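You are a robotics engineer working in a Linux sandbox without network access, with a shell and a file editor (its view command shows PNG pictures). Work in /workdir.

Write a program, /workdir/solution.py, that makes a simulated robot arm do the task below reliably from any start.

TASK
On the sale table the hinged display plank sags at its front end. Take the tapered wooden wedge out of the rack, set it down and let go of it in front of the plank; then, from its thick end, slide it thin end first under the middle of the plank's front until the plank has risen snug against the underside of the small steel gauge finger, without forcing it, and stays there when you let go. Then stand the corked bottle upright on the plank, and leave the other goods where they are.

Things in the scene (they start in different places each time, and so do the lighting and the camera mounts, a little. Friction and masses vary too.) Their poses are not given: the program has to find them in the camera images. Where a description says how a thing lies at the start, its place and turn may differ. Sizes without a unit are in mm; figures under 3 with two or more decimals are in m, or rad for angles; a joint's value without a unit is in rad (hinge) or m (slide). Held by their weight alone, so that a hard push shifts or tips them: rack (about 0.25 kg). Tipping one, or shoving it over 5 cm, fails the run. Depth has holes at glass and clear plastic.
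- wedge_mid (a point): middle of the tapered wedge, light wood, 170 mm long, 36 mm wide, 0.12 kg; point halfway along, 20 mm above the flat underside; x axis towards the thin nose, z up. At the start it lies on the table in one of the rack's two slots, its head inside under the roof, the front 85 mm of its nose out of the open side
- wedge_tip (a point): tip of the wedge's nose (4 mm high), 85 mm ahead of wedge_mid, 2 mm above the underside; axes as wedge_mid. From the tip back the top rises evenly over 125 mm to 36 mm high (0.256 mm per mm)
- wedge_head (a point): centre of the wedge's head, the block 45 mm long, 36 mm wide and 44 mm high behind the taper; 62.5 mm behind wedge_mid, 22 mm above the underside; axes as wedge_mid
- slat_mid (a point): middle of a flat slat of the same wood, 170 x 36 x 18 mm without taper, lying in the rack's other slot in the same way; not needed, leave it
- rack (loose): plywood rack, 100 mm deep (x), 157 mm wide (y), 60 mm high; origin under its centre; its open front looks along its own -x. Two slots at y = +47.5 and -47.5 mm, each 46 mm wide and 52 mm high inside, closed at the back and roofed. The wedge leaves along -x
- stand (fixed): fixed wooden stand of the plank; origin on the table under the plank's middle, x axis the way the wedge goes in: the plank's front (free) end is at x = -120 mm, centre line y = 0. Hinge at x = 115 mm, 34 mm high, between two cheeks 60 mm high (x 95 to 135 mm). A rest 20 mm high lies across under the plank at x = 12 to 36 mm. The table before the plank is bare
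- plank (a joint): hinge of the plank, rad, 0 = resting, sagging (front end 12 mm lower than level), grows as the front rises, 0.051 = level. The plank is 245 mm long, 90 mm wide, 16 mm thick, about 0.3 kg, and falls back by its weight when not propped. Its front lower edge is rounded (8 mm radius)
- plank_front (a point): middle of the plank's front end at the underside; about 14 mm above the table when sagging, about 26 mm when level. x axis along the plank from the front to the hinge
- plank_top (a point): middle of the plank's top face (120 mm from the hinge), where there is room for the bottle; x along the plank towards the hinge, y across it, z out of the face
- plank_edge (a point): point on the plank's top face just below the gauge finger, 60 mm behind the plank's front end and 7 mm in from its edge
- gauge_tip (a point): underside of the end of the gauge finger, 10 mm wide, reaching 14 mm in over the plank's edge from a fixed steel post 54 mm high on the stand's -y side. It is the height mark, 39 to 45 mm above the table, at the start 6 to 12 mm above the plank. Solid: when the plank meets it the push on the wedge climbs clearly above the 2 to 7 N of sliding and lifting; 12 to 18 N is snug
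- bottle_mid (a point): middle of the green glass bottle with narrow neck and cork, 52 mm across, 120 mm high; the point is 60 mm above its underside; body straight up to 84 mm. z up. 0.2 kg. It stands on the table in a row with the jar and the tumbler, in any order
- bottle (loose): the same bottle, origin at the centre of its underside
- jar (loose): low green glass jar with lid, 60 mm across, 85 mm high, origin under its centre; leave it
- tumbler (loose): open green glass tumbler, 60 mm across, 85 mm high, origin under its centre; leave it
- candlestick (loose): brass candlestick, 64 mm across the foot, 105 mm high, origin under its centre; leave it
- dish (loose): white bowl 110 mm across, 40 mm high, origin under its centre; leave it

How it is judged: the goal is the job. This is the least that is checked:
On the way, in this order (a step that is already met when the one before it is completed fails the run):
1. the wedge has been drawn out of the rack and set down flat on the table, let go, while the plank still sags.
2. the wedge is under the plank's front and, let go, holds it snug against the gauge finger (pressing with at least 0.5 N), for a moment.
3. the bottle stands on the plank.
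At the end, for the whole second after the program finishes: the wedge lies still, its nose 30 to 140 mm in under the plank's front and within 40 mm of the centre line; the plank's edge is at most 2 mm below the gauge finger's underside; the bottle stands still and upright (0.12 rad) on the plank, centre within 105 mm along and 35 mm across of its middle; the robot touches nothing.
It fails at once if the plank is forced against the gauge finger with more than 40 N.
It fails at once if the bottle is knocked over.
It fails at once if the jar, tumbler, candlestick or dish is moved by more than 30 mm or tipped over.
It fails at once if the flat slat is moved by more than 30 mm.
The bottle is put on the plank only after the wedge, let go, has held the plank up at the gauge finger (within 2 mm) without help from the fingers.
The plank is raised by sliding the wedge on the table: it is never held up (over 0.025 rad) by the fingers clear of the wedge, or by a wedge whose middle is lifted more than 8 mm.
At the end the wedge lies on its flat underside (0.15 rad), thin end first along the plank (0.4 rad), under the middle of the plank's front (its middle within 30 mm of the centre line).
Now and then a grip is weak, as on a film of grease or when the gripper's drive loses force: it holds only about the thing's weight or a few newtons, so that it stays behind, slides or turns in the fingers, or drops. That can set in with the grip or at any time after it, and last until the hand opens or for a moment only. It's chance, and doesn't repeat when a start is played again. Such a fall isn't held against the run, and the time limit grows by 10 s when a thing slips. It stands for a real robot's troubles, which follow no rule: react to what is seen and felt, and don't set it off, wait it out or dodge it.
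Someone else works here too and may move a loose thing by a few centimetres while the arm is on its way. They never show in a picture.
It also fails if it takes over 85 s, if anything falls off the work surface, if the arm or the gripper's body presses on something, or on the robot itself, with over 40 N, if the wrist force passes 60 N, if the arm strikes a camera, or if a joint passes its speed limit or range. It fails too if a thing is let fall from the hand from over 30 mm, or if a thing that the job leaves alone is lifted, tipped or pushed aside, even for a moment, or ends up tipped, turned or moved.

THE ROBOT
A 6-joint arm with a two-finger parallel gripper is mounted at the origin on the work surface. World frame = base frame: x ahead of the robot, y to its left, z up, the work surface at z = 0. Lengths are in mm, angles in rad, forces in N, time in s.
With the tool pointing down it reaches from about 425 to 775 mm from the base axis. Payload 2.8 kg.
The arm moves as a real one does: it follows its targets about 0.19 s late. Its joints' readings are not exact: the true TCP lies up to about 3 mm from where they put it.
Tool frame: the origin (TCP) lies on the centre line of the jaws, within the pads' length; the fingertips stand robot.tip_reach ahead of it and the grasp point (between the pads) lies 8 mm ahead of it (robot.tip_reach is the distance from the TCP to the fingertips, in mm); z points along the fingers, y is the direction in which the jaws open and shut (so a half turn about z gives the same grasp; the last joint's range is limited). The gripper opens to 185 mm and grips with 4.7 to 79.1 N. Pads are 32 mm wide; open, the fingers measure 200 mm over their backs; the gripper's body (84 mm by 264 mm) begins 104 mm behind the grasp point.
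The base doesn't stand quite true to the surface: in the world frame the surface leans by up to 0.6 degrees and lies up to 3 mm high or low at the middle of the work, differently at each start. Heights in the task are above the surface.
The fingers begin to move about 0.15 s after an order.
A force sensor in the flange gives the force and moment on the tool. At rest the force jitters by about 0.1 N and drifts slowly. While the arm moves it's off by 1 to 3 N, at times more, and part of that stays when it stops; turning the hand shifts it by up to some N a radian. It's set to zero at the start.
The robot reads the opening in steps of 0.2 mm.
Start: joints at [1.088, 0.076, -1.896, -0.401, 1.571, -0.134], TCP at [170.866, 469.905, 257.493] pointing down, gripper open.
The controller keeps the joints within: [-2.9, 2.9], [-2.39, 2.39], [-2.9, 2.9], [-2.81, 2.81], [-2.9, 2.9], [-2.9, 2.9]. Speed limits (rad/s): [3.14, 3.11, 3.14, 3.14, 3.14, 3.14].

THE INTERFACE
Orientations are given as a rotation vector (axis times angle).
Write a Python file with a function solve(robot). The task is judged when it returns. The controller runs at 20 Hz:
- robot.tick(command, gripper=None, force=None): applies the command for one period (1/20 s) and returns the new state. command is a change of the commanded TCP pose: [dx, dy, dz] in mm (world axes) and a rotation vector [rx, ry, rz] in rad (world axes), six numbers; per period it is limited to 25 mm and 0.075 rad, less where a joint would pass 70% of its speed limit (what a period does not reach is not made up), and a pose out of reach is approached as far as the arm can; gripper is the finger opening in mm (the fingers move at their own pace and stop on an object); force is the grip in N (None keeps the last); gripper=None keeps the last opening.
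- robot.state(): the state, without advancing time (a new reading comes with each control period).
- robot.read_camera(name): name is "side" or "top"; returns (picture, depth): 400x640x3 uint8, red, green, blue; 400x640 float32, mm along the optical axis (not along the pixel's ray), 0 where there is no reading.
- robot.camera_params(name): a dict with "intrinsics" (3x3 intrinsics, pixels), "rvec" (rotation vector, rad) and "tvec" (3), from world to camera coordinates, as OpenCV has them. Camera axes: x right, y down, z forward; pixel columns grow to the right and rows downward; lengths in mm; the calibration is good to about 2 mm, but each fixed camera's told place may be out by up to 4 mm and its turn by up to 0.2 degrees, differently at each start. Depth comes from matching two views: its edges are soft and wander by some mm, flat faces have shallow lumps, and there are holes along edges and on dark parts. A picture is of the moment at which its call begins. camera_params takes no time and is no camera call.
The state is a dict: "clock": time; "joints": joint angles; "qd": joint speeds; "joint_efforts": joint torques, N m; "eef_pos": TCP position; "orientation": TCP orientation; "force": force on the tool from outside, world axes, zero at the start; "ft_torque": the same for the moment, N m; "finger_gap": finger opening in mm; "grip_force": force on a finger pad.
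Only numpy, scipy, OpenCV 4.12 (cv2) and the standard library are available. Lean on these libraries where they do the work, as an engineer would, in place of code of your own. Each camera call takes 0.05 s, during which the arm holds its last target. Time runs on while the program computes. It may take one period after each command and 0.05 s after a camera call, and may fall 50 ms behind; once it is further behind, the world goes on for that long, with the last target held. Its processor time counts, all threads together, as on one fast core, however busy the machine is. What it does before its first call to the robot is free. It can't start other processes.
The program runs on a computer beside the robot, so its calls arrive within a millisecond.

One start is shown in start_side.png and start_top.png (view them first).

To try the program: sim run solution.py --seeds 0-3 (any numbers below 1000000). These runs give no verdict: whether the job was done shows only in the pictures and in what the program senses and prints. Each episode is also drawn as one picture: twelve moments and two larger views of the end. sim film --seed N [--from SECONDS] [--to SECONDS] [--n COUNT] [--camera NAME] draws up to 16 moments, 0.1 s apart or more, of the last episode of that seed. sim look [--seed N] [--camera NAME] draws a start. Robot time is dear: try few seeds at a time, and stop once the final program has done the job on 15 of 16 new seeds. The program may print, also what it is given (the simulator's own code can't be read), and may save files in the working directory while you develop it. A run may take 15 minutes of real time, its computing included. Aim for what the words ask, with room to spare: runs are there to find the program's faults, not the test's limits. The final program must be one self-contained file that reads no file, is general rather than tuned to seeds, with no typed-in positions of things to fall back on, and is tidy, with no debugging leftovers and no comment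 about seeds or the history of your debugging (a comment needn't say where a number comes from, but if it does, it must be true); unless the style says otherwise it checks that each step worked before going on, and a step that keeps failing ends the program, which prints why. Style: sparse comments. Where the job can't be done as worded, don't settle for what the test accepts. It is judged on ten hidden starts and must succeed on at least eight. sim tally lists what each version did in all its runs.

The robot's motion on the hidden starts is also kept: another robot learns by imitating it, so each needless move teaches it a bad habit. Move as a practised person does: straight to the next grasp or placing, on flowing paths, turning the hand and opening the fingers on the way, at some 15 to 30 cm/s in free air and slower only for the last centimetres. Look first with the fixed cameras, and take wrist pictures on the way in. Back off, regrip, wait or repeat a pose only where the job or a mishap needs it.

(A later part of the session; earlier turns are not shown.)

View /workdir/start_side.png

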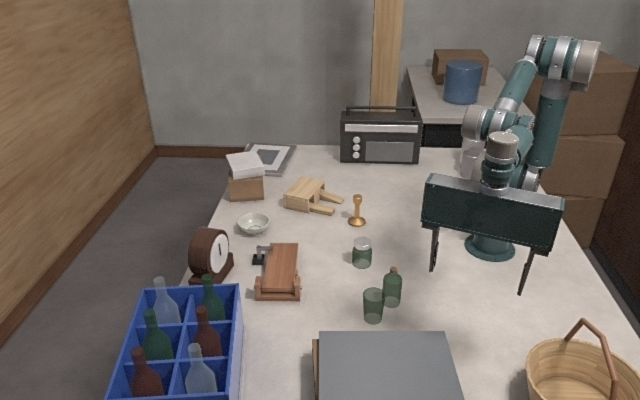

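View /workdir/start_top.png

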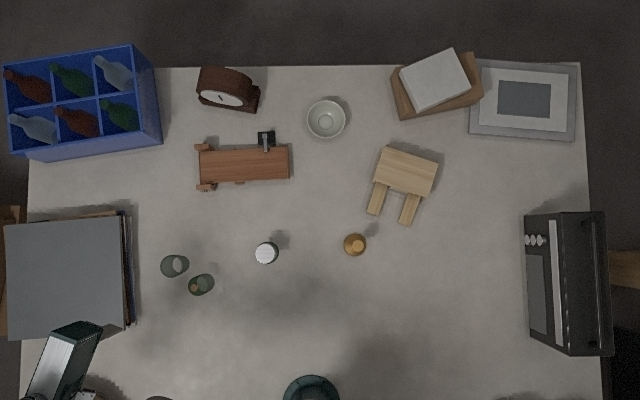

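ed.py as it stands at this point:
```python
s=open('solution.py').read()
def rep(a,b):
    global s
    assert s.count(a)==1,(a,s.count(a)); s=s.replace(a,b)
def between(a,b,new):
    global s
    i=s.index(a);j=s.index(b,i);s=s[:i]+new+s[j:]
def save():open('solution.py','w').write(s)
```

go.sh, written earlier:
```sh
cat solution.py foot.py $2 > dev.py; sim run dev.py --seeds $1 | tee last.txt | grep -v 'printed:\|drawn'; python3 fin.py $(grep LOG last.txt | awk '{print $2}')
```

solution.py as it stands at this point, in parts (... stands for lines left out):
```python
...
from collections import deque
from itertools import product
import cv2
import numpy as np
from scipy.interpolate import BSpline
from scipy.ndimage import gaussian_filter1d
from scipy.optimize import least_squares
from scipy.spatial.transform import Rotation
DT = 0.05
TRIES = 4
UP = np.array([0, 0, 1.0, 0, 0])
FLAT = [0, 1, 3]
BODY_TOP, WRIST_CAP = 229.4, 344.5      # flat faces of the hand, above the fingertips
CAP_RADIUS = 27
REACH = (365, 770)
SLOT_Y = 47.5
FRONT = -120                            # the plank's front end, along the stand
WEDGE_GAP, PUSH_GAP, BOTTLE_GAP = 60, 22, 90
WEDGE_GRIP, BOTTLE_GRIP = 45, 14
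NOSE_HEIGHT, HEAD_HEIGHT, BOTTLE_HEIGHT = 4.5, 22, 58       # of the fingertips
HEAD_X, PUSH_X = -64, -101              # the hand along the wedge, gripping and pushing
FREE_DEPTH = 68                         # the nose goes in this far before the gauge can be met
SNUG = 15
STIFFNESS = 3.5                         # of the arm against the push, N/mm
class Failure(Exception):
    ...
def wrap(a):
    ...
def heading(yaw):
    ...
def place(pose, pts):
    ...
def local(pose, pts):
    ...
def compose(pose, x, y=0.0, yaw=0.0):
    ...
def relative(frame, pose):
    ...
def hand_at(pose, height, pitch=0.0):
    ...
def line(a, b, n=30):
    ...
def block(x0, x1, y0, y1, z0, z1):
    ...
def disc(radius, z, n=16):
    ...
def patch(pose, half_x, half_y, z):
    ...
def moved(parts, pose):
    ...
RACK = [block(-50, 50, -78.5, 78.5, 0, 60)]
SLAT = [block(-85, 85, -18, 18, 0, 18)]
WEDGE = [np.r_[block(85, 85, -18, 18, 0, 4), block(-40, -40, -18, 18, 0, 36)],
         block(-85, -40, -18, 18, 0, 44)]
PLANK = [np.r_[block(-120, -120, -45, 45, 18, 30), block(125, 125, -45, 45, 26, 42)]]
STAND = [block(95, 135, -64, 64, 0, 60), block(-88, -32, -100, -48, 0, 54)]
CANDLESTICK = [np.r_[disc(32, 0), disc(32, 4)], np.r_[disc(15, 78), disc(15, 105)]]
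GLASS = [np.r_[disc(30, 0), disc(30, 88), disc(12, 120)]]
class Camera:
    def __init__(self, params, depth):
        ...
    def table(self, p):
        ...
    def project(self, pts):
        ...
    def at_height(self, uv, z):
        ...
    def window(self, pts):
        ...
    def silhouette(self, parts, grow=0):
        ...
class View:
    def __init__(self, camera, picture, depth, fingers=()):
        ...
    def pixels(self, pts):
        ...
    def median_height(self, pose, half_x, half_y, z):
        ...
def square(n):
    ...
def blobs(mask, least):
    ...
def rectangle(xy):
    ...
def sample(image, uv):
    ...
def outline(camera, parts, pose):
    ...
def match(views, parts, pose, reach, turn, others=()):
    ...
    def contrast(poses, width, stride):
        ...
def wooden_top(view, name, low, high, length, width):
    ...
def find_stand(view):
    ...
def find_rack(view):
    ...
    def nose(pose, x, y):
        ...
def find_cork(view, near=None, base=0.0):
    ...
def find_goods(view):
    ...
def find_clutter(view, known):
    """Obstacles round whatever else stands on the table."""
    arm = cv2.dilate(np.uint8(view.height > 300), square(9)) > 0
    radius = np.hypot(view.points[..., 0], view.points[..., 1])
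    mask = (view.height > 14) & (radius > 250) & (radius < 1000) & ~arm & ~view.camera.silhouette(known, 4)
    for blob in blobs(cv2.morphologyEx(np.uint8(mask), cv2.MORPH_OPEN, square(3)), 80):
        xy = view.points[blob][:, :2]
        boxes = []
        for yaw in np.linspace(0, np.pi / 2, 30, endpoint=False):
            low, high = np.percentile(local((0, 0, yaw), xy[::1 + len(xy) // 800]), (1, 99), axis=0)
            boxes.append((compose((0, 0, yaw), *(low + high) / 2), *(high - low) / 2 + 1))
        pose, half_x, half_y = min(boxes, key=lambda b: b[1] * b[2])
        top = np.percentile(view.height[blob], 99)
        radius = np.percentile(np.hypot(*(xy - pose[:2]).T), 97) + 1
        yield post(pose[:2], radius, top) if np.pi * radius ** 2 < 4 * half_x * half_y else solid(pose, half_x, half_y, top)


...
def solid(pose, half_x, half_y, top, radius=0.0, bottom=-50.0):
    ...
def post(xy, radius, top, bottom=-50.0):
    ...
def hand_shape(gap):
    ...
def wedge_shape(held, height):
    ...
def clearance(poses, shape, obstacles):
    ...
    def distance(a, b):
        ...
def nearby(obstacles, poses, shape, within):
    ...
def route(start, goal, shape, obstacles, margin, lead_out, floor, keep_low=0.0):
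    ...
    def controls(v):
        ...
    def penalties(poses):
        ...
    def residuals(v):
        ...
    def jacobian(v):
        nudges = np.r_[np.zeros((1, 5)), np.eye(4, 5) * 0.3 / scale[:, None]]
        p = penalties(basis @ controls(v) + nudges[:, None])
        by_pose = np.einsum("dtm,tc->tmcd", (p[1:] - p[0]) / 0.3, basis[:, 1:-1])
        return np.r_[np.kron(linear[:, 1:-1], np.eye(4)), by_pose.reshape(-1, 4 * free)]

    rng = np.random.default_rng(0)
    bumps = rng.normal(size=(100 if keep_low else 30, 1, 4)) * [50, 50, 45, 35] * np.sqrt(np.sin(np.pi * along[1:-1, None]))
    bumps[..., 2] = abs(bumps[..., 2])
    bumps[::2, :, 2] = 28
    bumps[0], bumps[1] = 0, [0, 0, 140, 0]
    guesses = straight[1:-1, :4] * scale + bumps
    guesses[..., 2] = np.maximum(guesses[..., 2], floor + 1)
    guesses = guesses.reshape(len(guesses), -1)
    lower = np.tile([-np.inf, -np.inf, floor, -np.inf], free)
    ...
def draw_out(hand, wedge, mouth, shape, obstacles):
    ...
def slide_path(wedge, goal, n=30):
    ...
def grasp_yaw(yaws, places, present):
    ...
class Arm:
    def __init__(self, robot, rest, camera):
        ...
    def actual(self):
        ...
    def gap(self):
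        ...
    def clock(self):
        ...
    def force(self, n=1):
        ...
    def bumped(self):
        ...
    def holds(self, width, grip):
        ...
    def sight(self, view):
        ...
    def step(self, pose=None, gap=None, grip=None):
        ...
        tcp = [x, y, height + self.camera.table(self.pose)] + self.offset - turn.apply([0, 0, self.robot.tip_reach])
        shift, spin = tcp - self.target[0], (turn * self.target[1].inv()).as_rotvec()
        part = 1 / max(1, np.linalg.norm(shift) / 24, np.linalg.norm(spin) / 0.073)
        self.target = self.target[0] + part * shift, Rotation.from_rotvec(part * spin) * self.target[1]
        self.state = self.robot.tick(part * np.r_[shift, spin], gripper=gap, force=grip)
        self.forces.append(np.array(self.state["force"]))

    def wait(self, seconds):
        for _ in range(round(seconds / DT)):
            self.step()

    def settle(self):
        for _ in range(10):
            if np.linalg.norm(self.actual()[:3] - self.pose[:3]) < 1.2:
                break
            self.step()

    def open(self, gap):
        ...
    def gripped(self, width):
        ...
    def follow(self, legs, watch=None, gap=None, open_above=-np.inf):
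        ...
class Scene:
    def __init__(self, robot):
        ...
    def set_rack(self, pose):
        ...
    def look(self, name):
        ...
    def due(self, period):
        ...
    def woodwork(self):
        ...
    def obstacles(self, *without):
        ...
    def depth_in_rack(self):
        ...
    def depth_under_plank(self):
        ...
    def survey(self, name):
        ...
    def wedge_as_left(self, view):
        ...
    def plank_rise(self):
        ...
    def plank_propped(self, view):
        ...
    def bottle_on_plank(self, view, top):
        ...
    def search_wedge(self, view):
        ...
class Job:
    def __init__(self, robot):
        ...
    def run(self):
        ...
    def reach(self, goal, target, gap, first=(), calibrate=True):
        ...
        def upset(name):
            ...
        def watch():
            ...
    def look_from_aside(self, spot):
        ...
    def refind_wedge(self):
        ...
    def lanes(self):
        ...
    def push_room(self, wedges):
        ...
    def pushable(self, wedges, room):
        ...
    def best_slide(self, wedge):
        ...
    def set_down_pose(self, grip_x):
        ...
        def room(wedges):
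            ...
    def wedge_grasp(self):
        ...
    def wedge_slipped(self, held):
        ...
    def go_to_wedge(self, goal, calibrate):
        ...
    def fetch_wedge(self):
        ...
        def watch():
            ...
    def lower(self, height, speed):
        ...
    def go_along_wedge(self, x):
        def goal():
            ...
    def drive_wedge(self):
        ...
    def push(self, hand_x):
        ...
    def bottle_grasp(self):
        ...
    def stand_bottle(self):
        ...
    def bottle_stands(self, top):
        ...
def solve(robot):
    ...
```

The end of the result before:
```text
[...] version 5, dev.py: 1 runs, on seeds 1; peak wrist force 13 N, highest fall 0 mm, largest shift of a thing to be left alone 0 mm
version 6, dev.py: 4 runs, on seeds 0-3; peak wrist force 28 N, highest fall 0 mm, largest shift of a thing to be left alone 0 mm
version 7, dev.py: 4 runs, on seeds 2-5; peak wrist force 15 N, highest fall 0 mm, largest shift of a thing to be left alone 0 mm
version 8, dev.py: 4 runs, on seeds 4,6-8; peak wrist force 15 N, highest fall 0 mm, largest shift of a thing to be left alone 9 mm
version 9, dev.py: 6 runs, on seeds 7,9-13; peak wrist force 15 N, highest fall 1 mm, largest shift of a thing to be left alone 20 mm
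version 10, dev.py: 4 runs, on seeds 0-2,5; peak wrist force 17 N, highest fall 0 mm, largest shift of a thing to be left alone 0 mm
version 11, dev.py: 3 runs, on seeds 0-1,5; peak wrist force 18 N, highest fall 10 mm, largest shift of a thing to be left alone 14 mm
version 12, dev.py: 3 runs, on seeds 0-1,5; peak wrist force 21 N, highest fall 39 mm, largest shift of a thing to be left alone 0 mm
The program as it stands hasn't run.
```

```bash
cd /workdir && sed -n 1100,1170p solution.py; sim tally --help; sim --help; cat last.txt | head -60; ls logs | sed 's/\..*//' | sort -u
```

```text
                speed = np.clip(5 * (SNUG + 1 - load - STIFFNESS * sum(under_way)), 0, 12) \
                    + np.clip(6 * (free - travel), 0, 50) * (load < 9)
            under_way.append(min(speed, 12) * DT)
            travel += speed * DT
            arm.step(start + travel * axis)
            load = (rest - arm.force(2))[:2] @ axis[:2]
        scene.wedge = compose(wedge, (arm.actual() - start) @ axis - slack)
        return load >= SNUG - 1 and scene.depth_under_plank() > FREE_DEPTH

    # The bottle.

    def bottle_grasp(self):
        scene, arm = self.scene, self.arm
        yaws = np.arctan2(scene.bottle[1], scene.bottle[0]) + np.linspace(-2.3, 2.3, 47)
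        poses = hand_at(np.c_[np.tile(scene.bottle, (len(yaws), 1)), yaws], scene.bottle_base + BOTTLE_HEIGHT)
        room = clearance(poses, hand_shape(BOTTLE_GAP), scene.obstacles("bottle")).min(-1)
        return poses[np.argmin(np.maximum(22 - room, 0) + 3 * abs(yaws - arm.pose[3]))]

    def stand_bottle(self):
        scene, arm = self.scene, self.arm
        if arm.pose[2] > scene.bottle_base + BOTTLE_HEIGHT + 1:
            self.reach(self.bottle_grasp, lambda: scene.bottle, BOTTLE_GAP)
        arm.step(gap=0, grip=BOTTLE_GRIP)

        top = 36.1 + scene.plank_rise() * 115 / 175
        start, end = arm.pose.copy(), hand_at((*scene.stand[:2], arm.pose[3]), top + BOTTLE_HEIGHT)
        lifted, above, near = start + 42 * UP, end + 24 * UP, end + 2.5 * UP
        shape = np.r_[hand_shape(52), [(0, 0, -BOTTLE_HEIGHT, 26, 120)]]
        obstacles = scene.obstacles("bottle")
        path = route(lifted, above, shape, obstacles, 24, (0, 0, 1), min(lifted[2], above[2]), keep_low=0.1)
        if arm.gripped(52):
            arrived = arm.follow([(line(start, lifted), 130), (path, 240), (line(above, near), 55)],
                                 lambda: not arm.holds(52, BOTTLE_GRIP))
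            arm.settle()
            if np.all(abs(local(scene.stand, arm.pose[:2])) < (60, 15)):
                if arm.gap > 12 and not arm.hit:
                    self.lower(end[2] - 4, 6 if arrived else 25)
            elif arm.gap > 12:              # slipping: stand it on the nearest free table on the way back
                spots = line(hand_at(arm.pose[FLAT], start[2]), start)
                spot = spots[np.argmax(np.minimum(clearance(spots, shape, obstacles).min(1), 4))]
                arm.follow([(line(arm.pose, hand_at(spot[FLAT], arm.pose[2])), 100)])
                arm.settle()
                self.lower(start[2], 25)
        arm.open(BOTTLE_GAP)
        arm.follow([(line(arm.pose, hand_at(arm.pose[FLAT], top + 135)), 220)])
        return self.bottle_stands(top)

    def bottle_stands(self, top):
        """True if the bottle stands on the plank's middle; otherwise find where it is."""
        scene, arm = self.scene, self.arm
        arm.settle()
        if scene.bottle_on_plank(scene.look("side"), top):
            return True
        view = self.look_from_aside(arm.pose)
        for base in (top, 0.0):
            cork = find_cork(view, base=base)
            if cork is not None:
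                scene.bottle, scene.bottle_base = cork, base
                return base > 0 and np.all(abs(local(scene.stand, cork)) < (70, 18))
        raise Failure("the bottle has fallen over")


def solve(robot):
    try:
        Job(robot).run()
    except Failure as reason:
        print("Stopped:", reason)
usage: sim tally [-h] [program]

positional arguments:
  program

options:
  -h, --help  show this help message and exit
usage: sim [-h] {run,look,film,tally} ...

positional arguments:
  {run,look,film,tally}

options:
  -h, --help            show this help message and exit
seed 0: ran (41.67 s, 0.22 s of it while the program computed)
  peaks (forces smoothed over 0.04 s; joint_speed as a share of its limit): {'wrist_N': 16.48, 'joint_speed': 0.39}
  printed:
    LOG 544_247
    0.19 stand [544.86 248.     1.38] rack [ 535.52 -212.13    0.05] -47.5 bottle [368.79 226.32]
    0.19-4.14 reach -> None off [-4.1   0.   -0.63]
    4.31-4.56 gripped -> True 35.776
    6.91 INJECT dropw
    7.11-7.11 wedge_slipped -> True 
    7.16-7.16 wedge_slipped -> True 
    7.21-7.21 wedge_slipped -> True 
    7.26-7.26 wedge_slipped -> True 
    7.31-7.31 wedge_slipped -> True 
    7.36-7.36 wedge_slipped -> True 
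    7.41-7.41 wedge_slipped -> True 
    7.46-7.46 wedge_slipped -> True 
    7.51-7.51 wedge_slipped -> True 
    7.56-7.56 wedge_slipped -> True 
    7.61-7.61 wedge_slipped -> True 
    7.66-7.66 wedge_slipped -> True 
    8.26-10.91 refind_wedge -> None wedge@stand [-497.5    19.72    0.63] depth -308.9
    0.19-10.91 fetch_wedge -> False wedge@stand [-497.5    19.72    0.63] depth -308.9
    10.91-13.56 reach -> None off [-3.5  -0.5  -0.44]
    13.66-13.96 gripped -> True 35.776
    14.11-14.11 wedge_slipped -> True 
    14.16-14.16 wedge_slipped -> True 
    14.21-14.21 wedge_slipped -> True 
    14.26-14.26 wedge_slipped -> True 
    14.31-14.31 wedge_slipped -> True 
    14.36-14.36 wedge_slipped -> True 
    14.41-14.41 wedge_slipped -> True 
    15.91-15.91 bumped -> True [-2.96 -1.46 12.21]
    16.36-16.76 lower -> True [502.37   9.14  13.66  -1.75  -0.01]
    17.41-17.41 wedge_as_left -> True 
    10.91-17.41 fetch_wedge -> False wedge@stand [-227.17   -1.23    0.01] depth -22.2
    17.81-18.11 gripped -> True 35.776
    19.31-19.31 wedge_as_left -> True 
    17.41-19.31 fetch_wedge -> True wedge@stand [-217.87    0.      0.  ] depth -12.9
    20.56-25.06 push -> True wedge@stand [-107.7    0.     0. ] depth 97.3
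    25.06-27.46 reach -> None off [-5.  -0.5 -0.4]
    27.51-27.51 plank_propped -> True 
    19.31-27.51 drive_wedge -> True wedge@stand [-107.7    0.     0. ] depth 97.3
    27.56-27.96 gripped -> True 51.6
    28.86 INJECT dropb
    33.56 top sees bottle [368.87 226.3 ] -> [462.68 227.59]
    33.56 top sees tumbler [295.91 331.81] -> [300.4  333.36]
    27.51-33.56 stand_bottle -> False [ 434.74 -116.68  181.06   -1.75   -0.  ]
    33.56-35.76 reach -> None off [-4.    0.   -0.55]
    35.81-36.21 gripped -> True 51.6
    38.26-38.96 lower -> True [545.52 248.58 101.62  -1.74  -0.  ]
    33.56-40.31 stand_bottle -> True [544.71 248.32 176.42  -1.74  -0.  ]
    DONE
seed 1: ran (39.42 s, 0.32 s of it while the program computed)
  peaks (forces smoothed over 0.04 s; joint_speed as a share of its limit): {'wrist_N': 20.34, 'joint_speed': 0.37}
  printed:
    LOG 613_287
    0.18 stand [613.2  287.07   1.76] rack [ 545.6  -266.45    0.2 ] 47.5 bottle [418.59 162.65]
    0.18-3.98 reach -> None off [ 3.   -4.5   0.11]
    4.27-4.37 gripped -> True 35.776
    4.72 INJECT stay
509_184
509_185
524_71
544_247
545_249
558_80
569_237
576_234
577_95
584_262
594_124
613_285
613_287
618_99
627_196
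655_67
657_116
ex1
```

```bash
cd /workdir && grep -n "wait(" solution.py; python3 - <<'E'
from ed import *
rep('''    def wait(self, seconds):
        for _ in range(round(seconds / DT)):
            self.step()

''','')
rep('''        yield post(pose[:2], radius, top) if np.pi * radius ** 2 < 4 * half_x * half_y else solid(pose, half_x, half_y, top)
''','''        is_round = np.pi * radius ** 2 < 4 * half_x * half_y
        yield post(pose[:2], radius, top) if is_round else solid(pose, half_x, half_y, top)
''')
rep('''    bumps = rng.normal(size=(100 if keep_low else 30, 1, 4)) * [50, 50, 45, 35] * np.sqrt(np.sin(np.pi * along[1:-1, None]))
''','''    arch = np.sqrt(np.sin(np.pi * along[1:-1, None]))
    bumps = rng.normal(size=(100 if keep_low else 30, 1, 4)) * [50, 50, 45, 35] * arch
''')
save()
E
awk 'length>120{print FILENAME":"NR}' solution.py; python3 -m pyflakes solution.py 2>&1 | head; sh go.sh 7; sim tally | tail -2
```

```text
599:    def wait(self, seconds):
seed 7: ran (24.3 s, 0.15 s of it while the program computed)
  peaks (forces smoothed over 0.04 s; joint_speed as a share of its limit): {'wrist_N': 13.64, 'joint_speed': 0.38}
    LOG 578_96
    0.18 stand [578.46  96.29   1.46] rack [ 649.74 -245.24   -0.09] 47.5 bottle [458.74  10.5 ]
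    0.18-4.13 reach -> None off [2.   2.   3.93]
    4.30-4.55 gripped -> True 35.948
    10.60-10.60 wedge_as_left -> True 
    0.18-10.60 fetch_wedge -> True wedge@stand [-216.33    0.      0.  ] depth -11.3
    12.05-15.55 push -> True wedge@stand [-123.41    0.      0.  ] depth 81.6
    15.55-18.25 reach -> None off [2.   2.5  3.52]
    18.30-18.30 plank_propped -> True 
    10.60-18.30 drive_wedge -> True wedge@stand [-123.41    0.      0.  ] depth 81.6
    18.35-18.75 gripped -> True 51.6
    21.00-21.65 lower -> True [579.21  96.68  99.89  -0.88  -0.  ]
    18.30-23.00 stand_bottle -> True [578.31  96.64 174.46  -0.88  -0.  ]
    DONE
1 run
578_96 t=18.2 wedge [-127.03   -2.5    -0.01] 31 plank front height [31.5 39.7]
version 13, dev.py: 1 runs, on seeds 7; peak wrist force 14 N, highest fall 0 mm, largest shift of a thing to be left alone 0 mm
The program as it stands hasn't run.
```

```bash
cd /workdir && sim run solution.py --seeds 100-103; sim tally | tail -2
```

```text
seed 100: ran (25.44 s, 0.19 s of it while the program computed)
  peaks (forces smoothed over 0.04 s; joint_speed as a share of its limit): {'wrist_N': 14.94, 'joint_speed': 0.4}
seed 101: ran (27.13 s, 0.08 s of it while the program computed)
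  peaks (forces smoothed over 0.04 s; joint_speed as a share of its limit): {'wrist_N': 13.31, 'joint_speed': 0.38}
seed 102: ran (27.06 s, 0.36 s of it while the program computed)
  peaks (forces smoothed over 0.04 s; joint_speed as a share of its limit): {'wrist_N': 13.96, 'joint_speed': 0.38}; upsets: ['bottle was moved 26 mm at 1.5 s']
seed 103: ran (5.83 s, 0.28 s of it while the program computed)
  peaks (forces smoothed over 0.04 s; joint_speed as a share of its limit): {'wrist_N': 5.65, 'joint_speed': 0.25}
  printed:
    Stopped: there is no room for the wedge before the plank
seed 100 drawn, picture: /workdir/pics/film_51_100.png
seed 101 drawn, picture: /workdir/pics/film_51_101.png
seed 102 drawn, picture: /workdir/pics/film_51_102.png
seed 103 drawn, picture: /workdir/pics/film_51_103.png
4 run
version 13, dev.py: 1 runs, on seeds 7; peak wrist force 14 N, highest fall 0 mm, largest shift of a thing to be left alone 0 mm
version 14, solution.py as it stands: 4 runs, on seeds 100-103; peak wrist force 15 N, highest fall 0 mm, largest shift of a thing to be left alone 9 mm
```

View /workdir/pics/film_51_103.png

View /workdir/pics/film_51_102.png

View /workdir/pics/film_51_101.png

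View /workdir/pics/film_51_100.png

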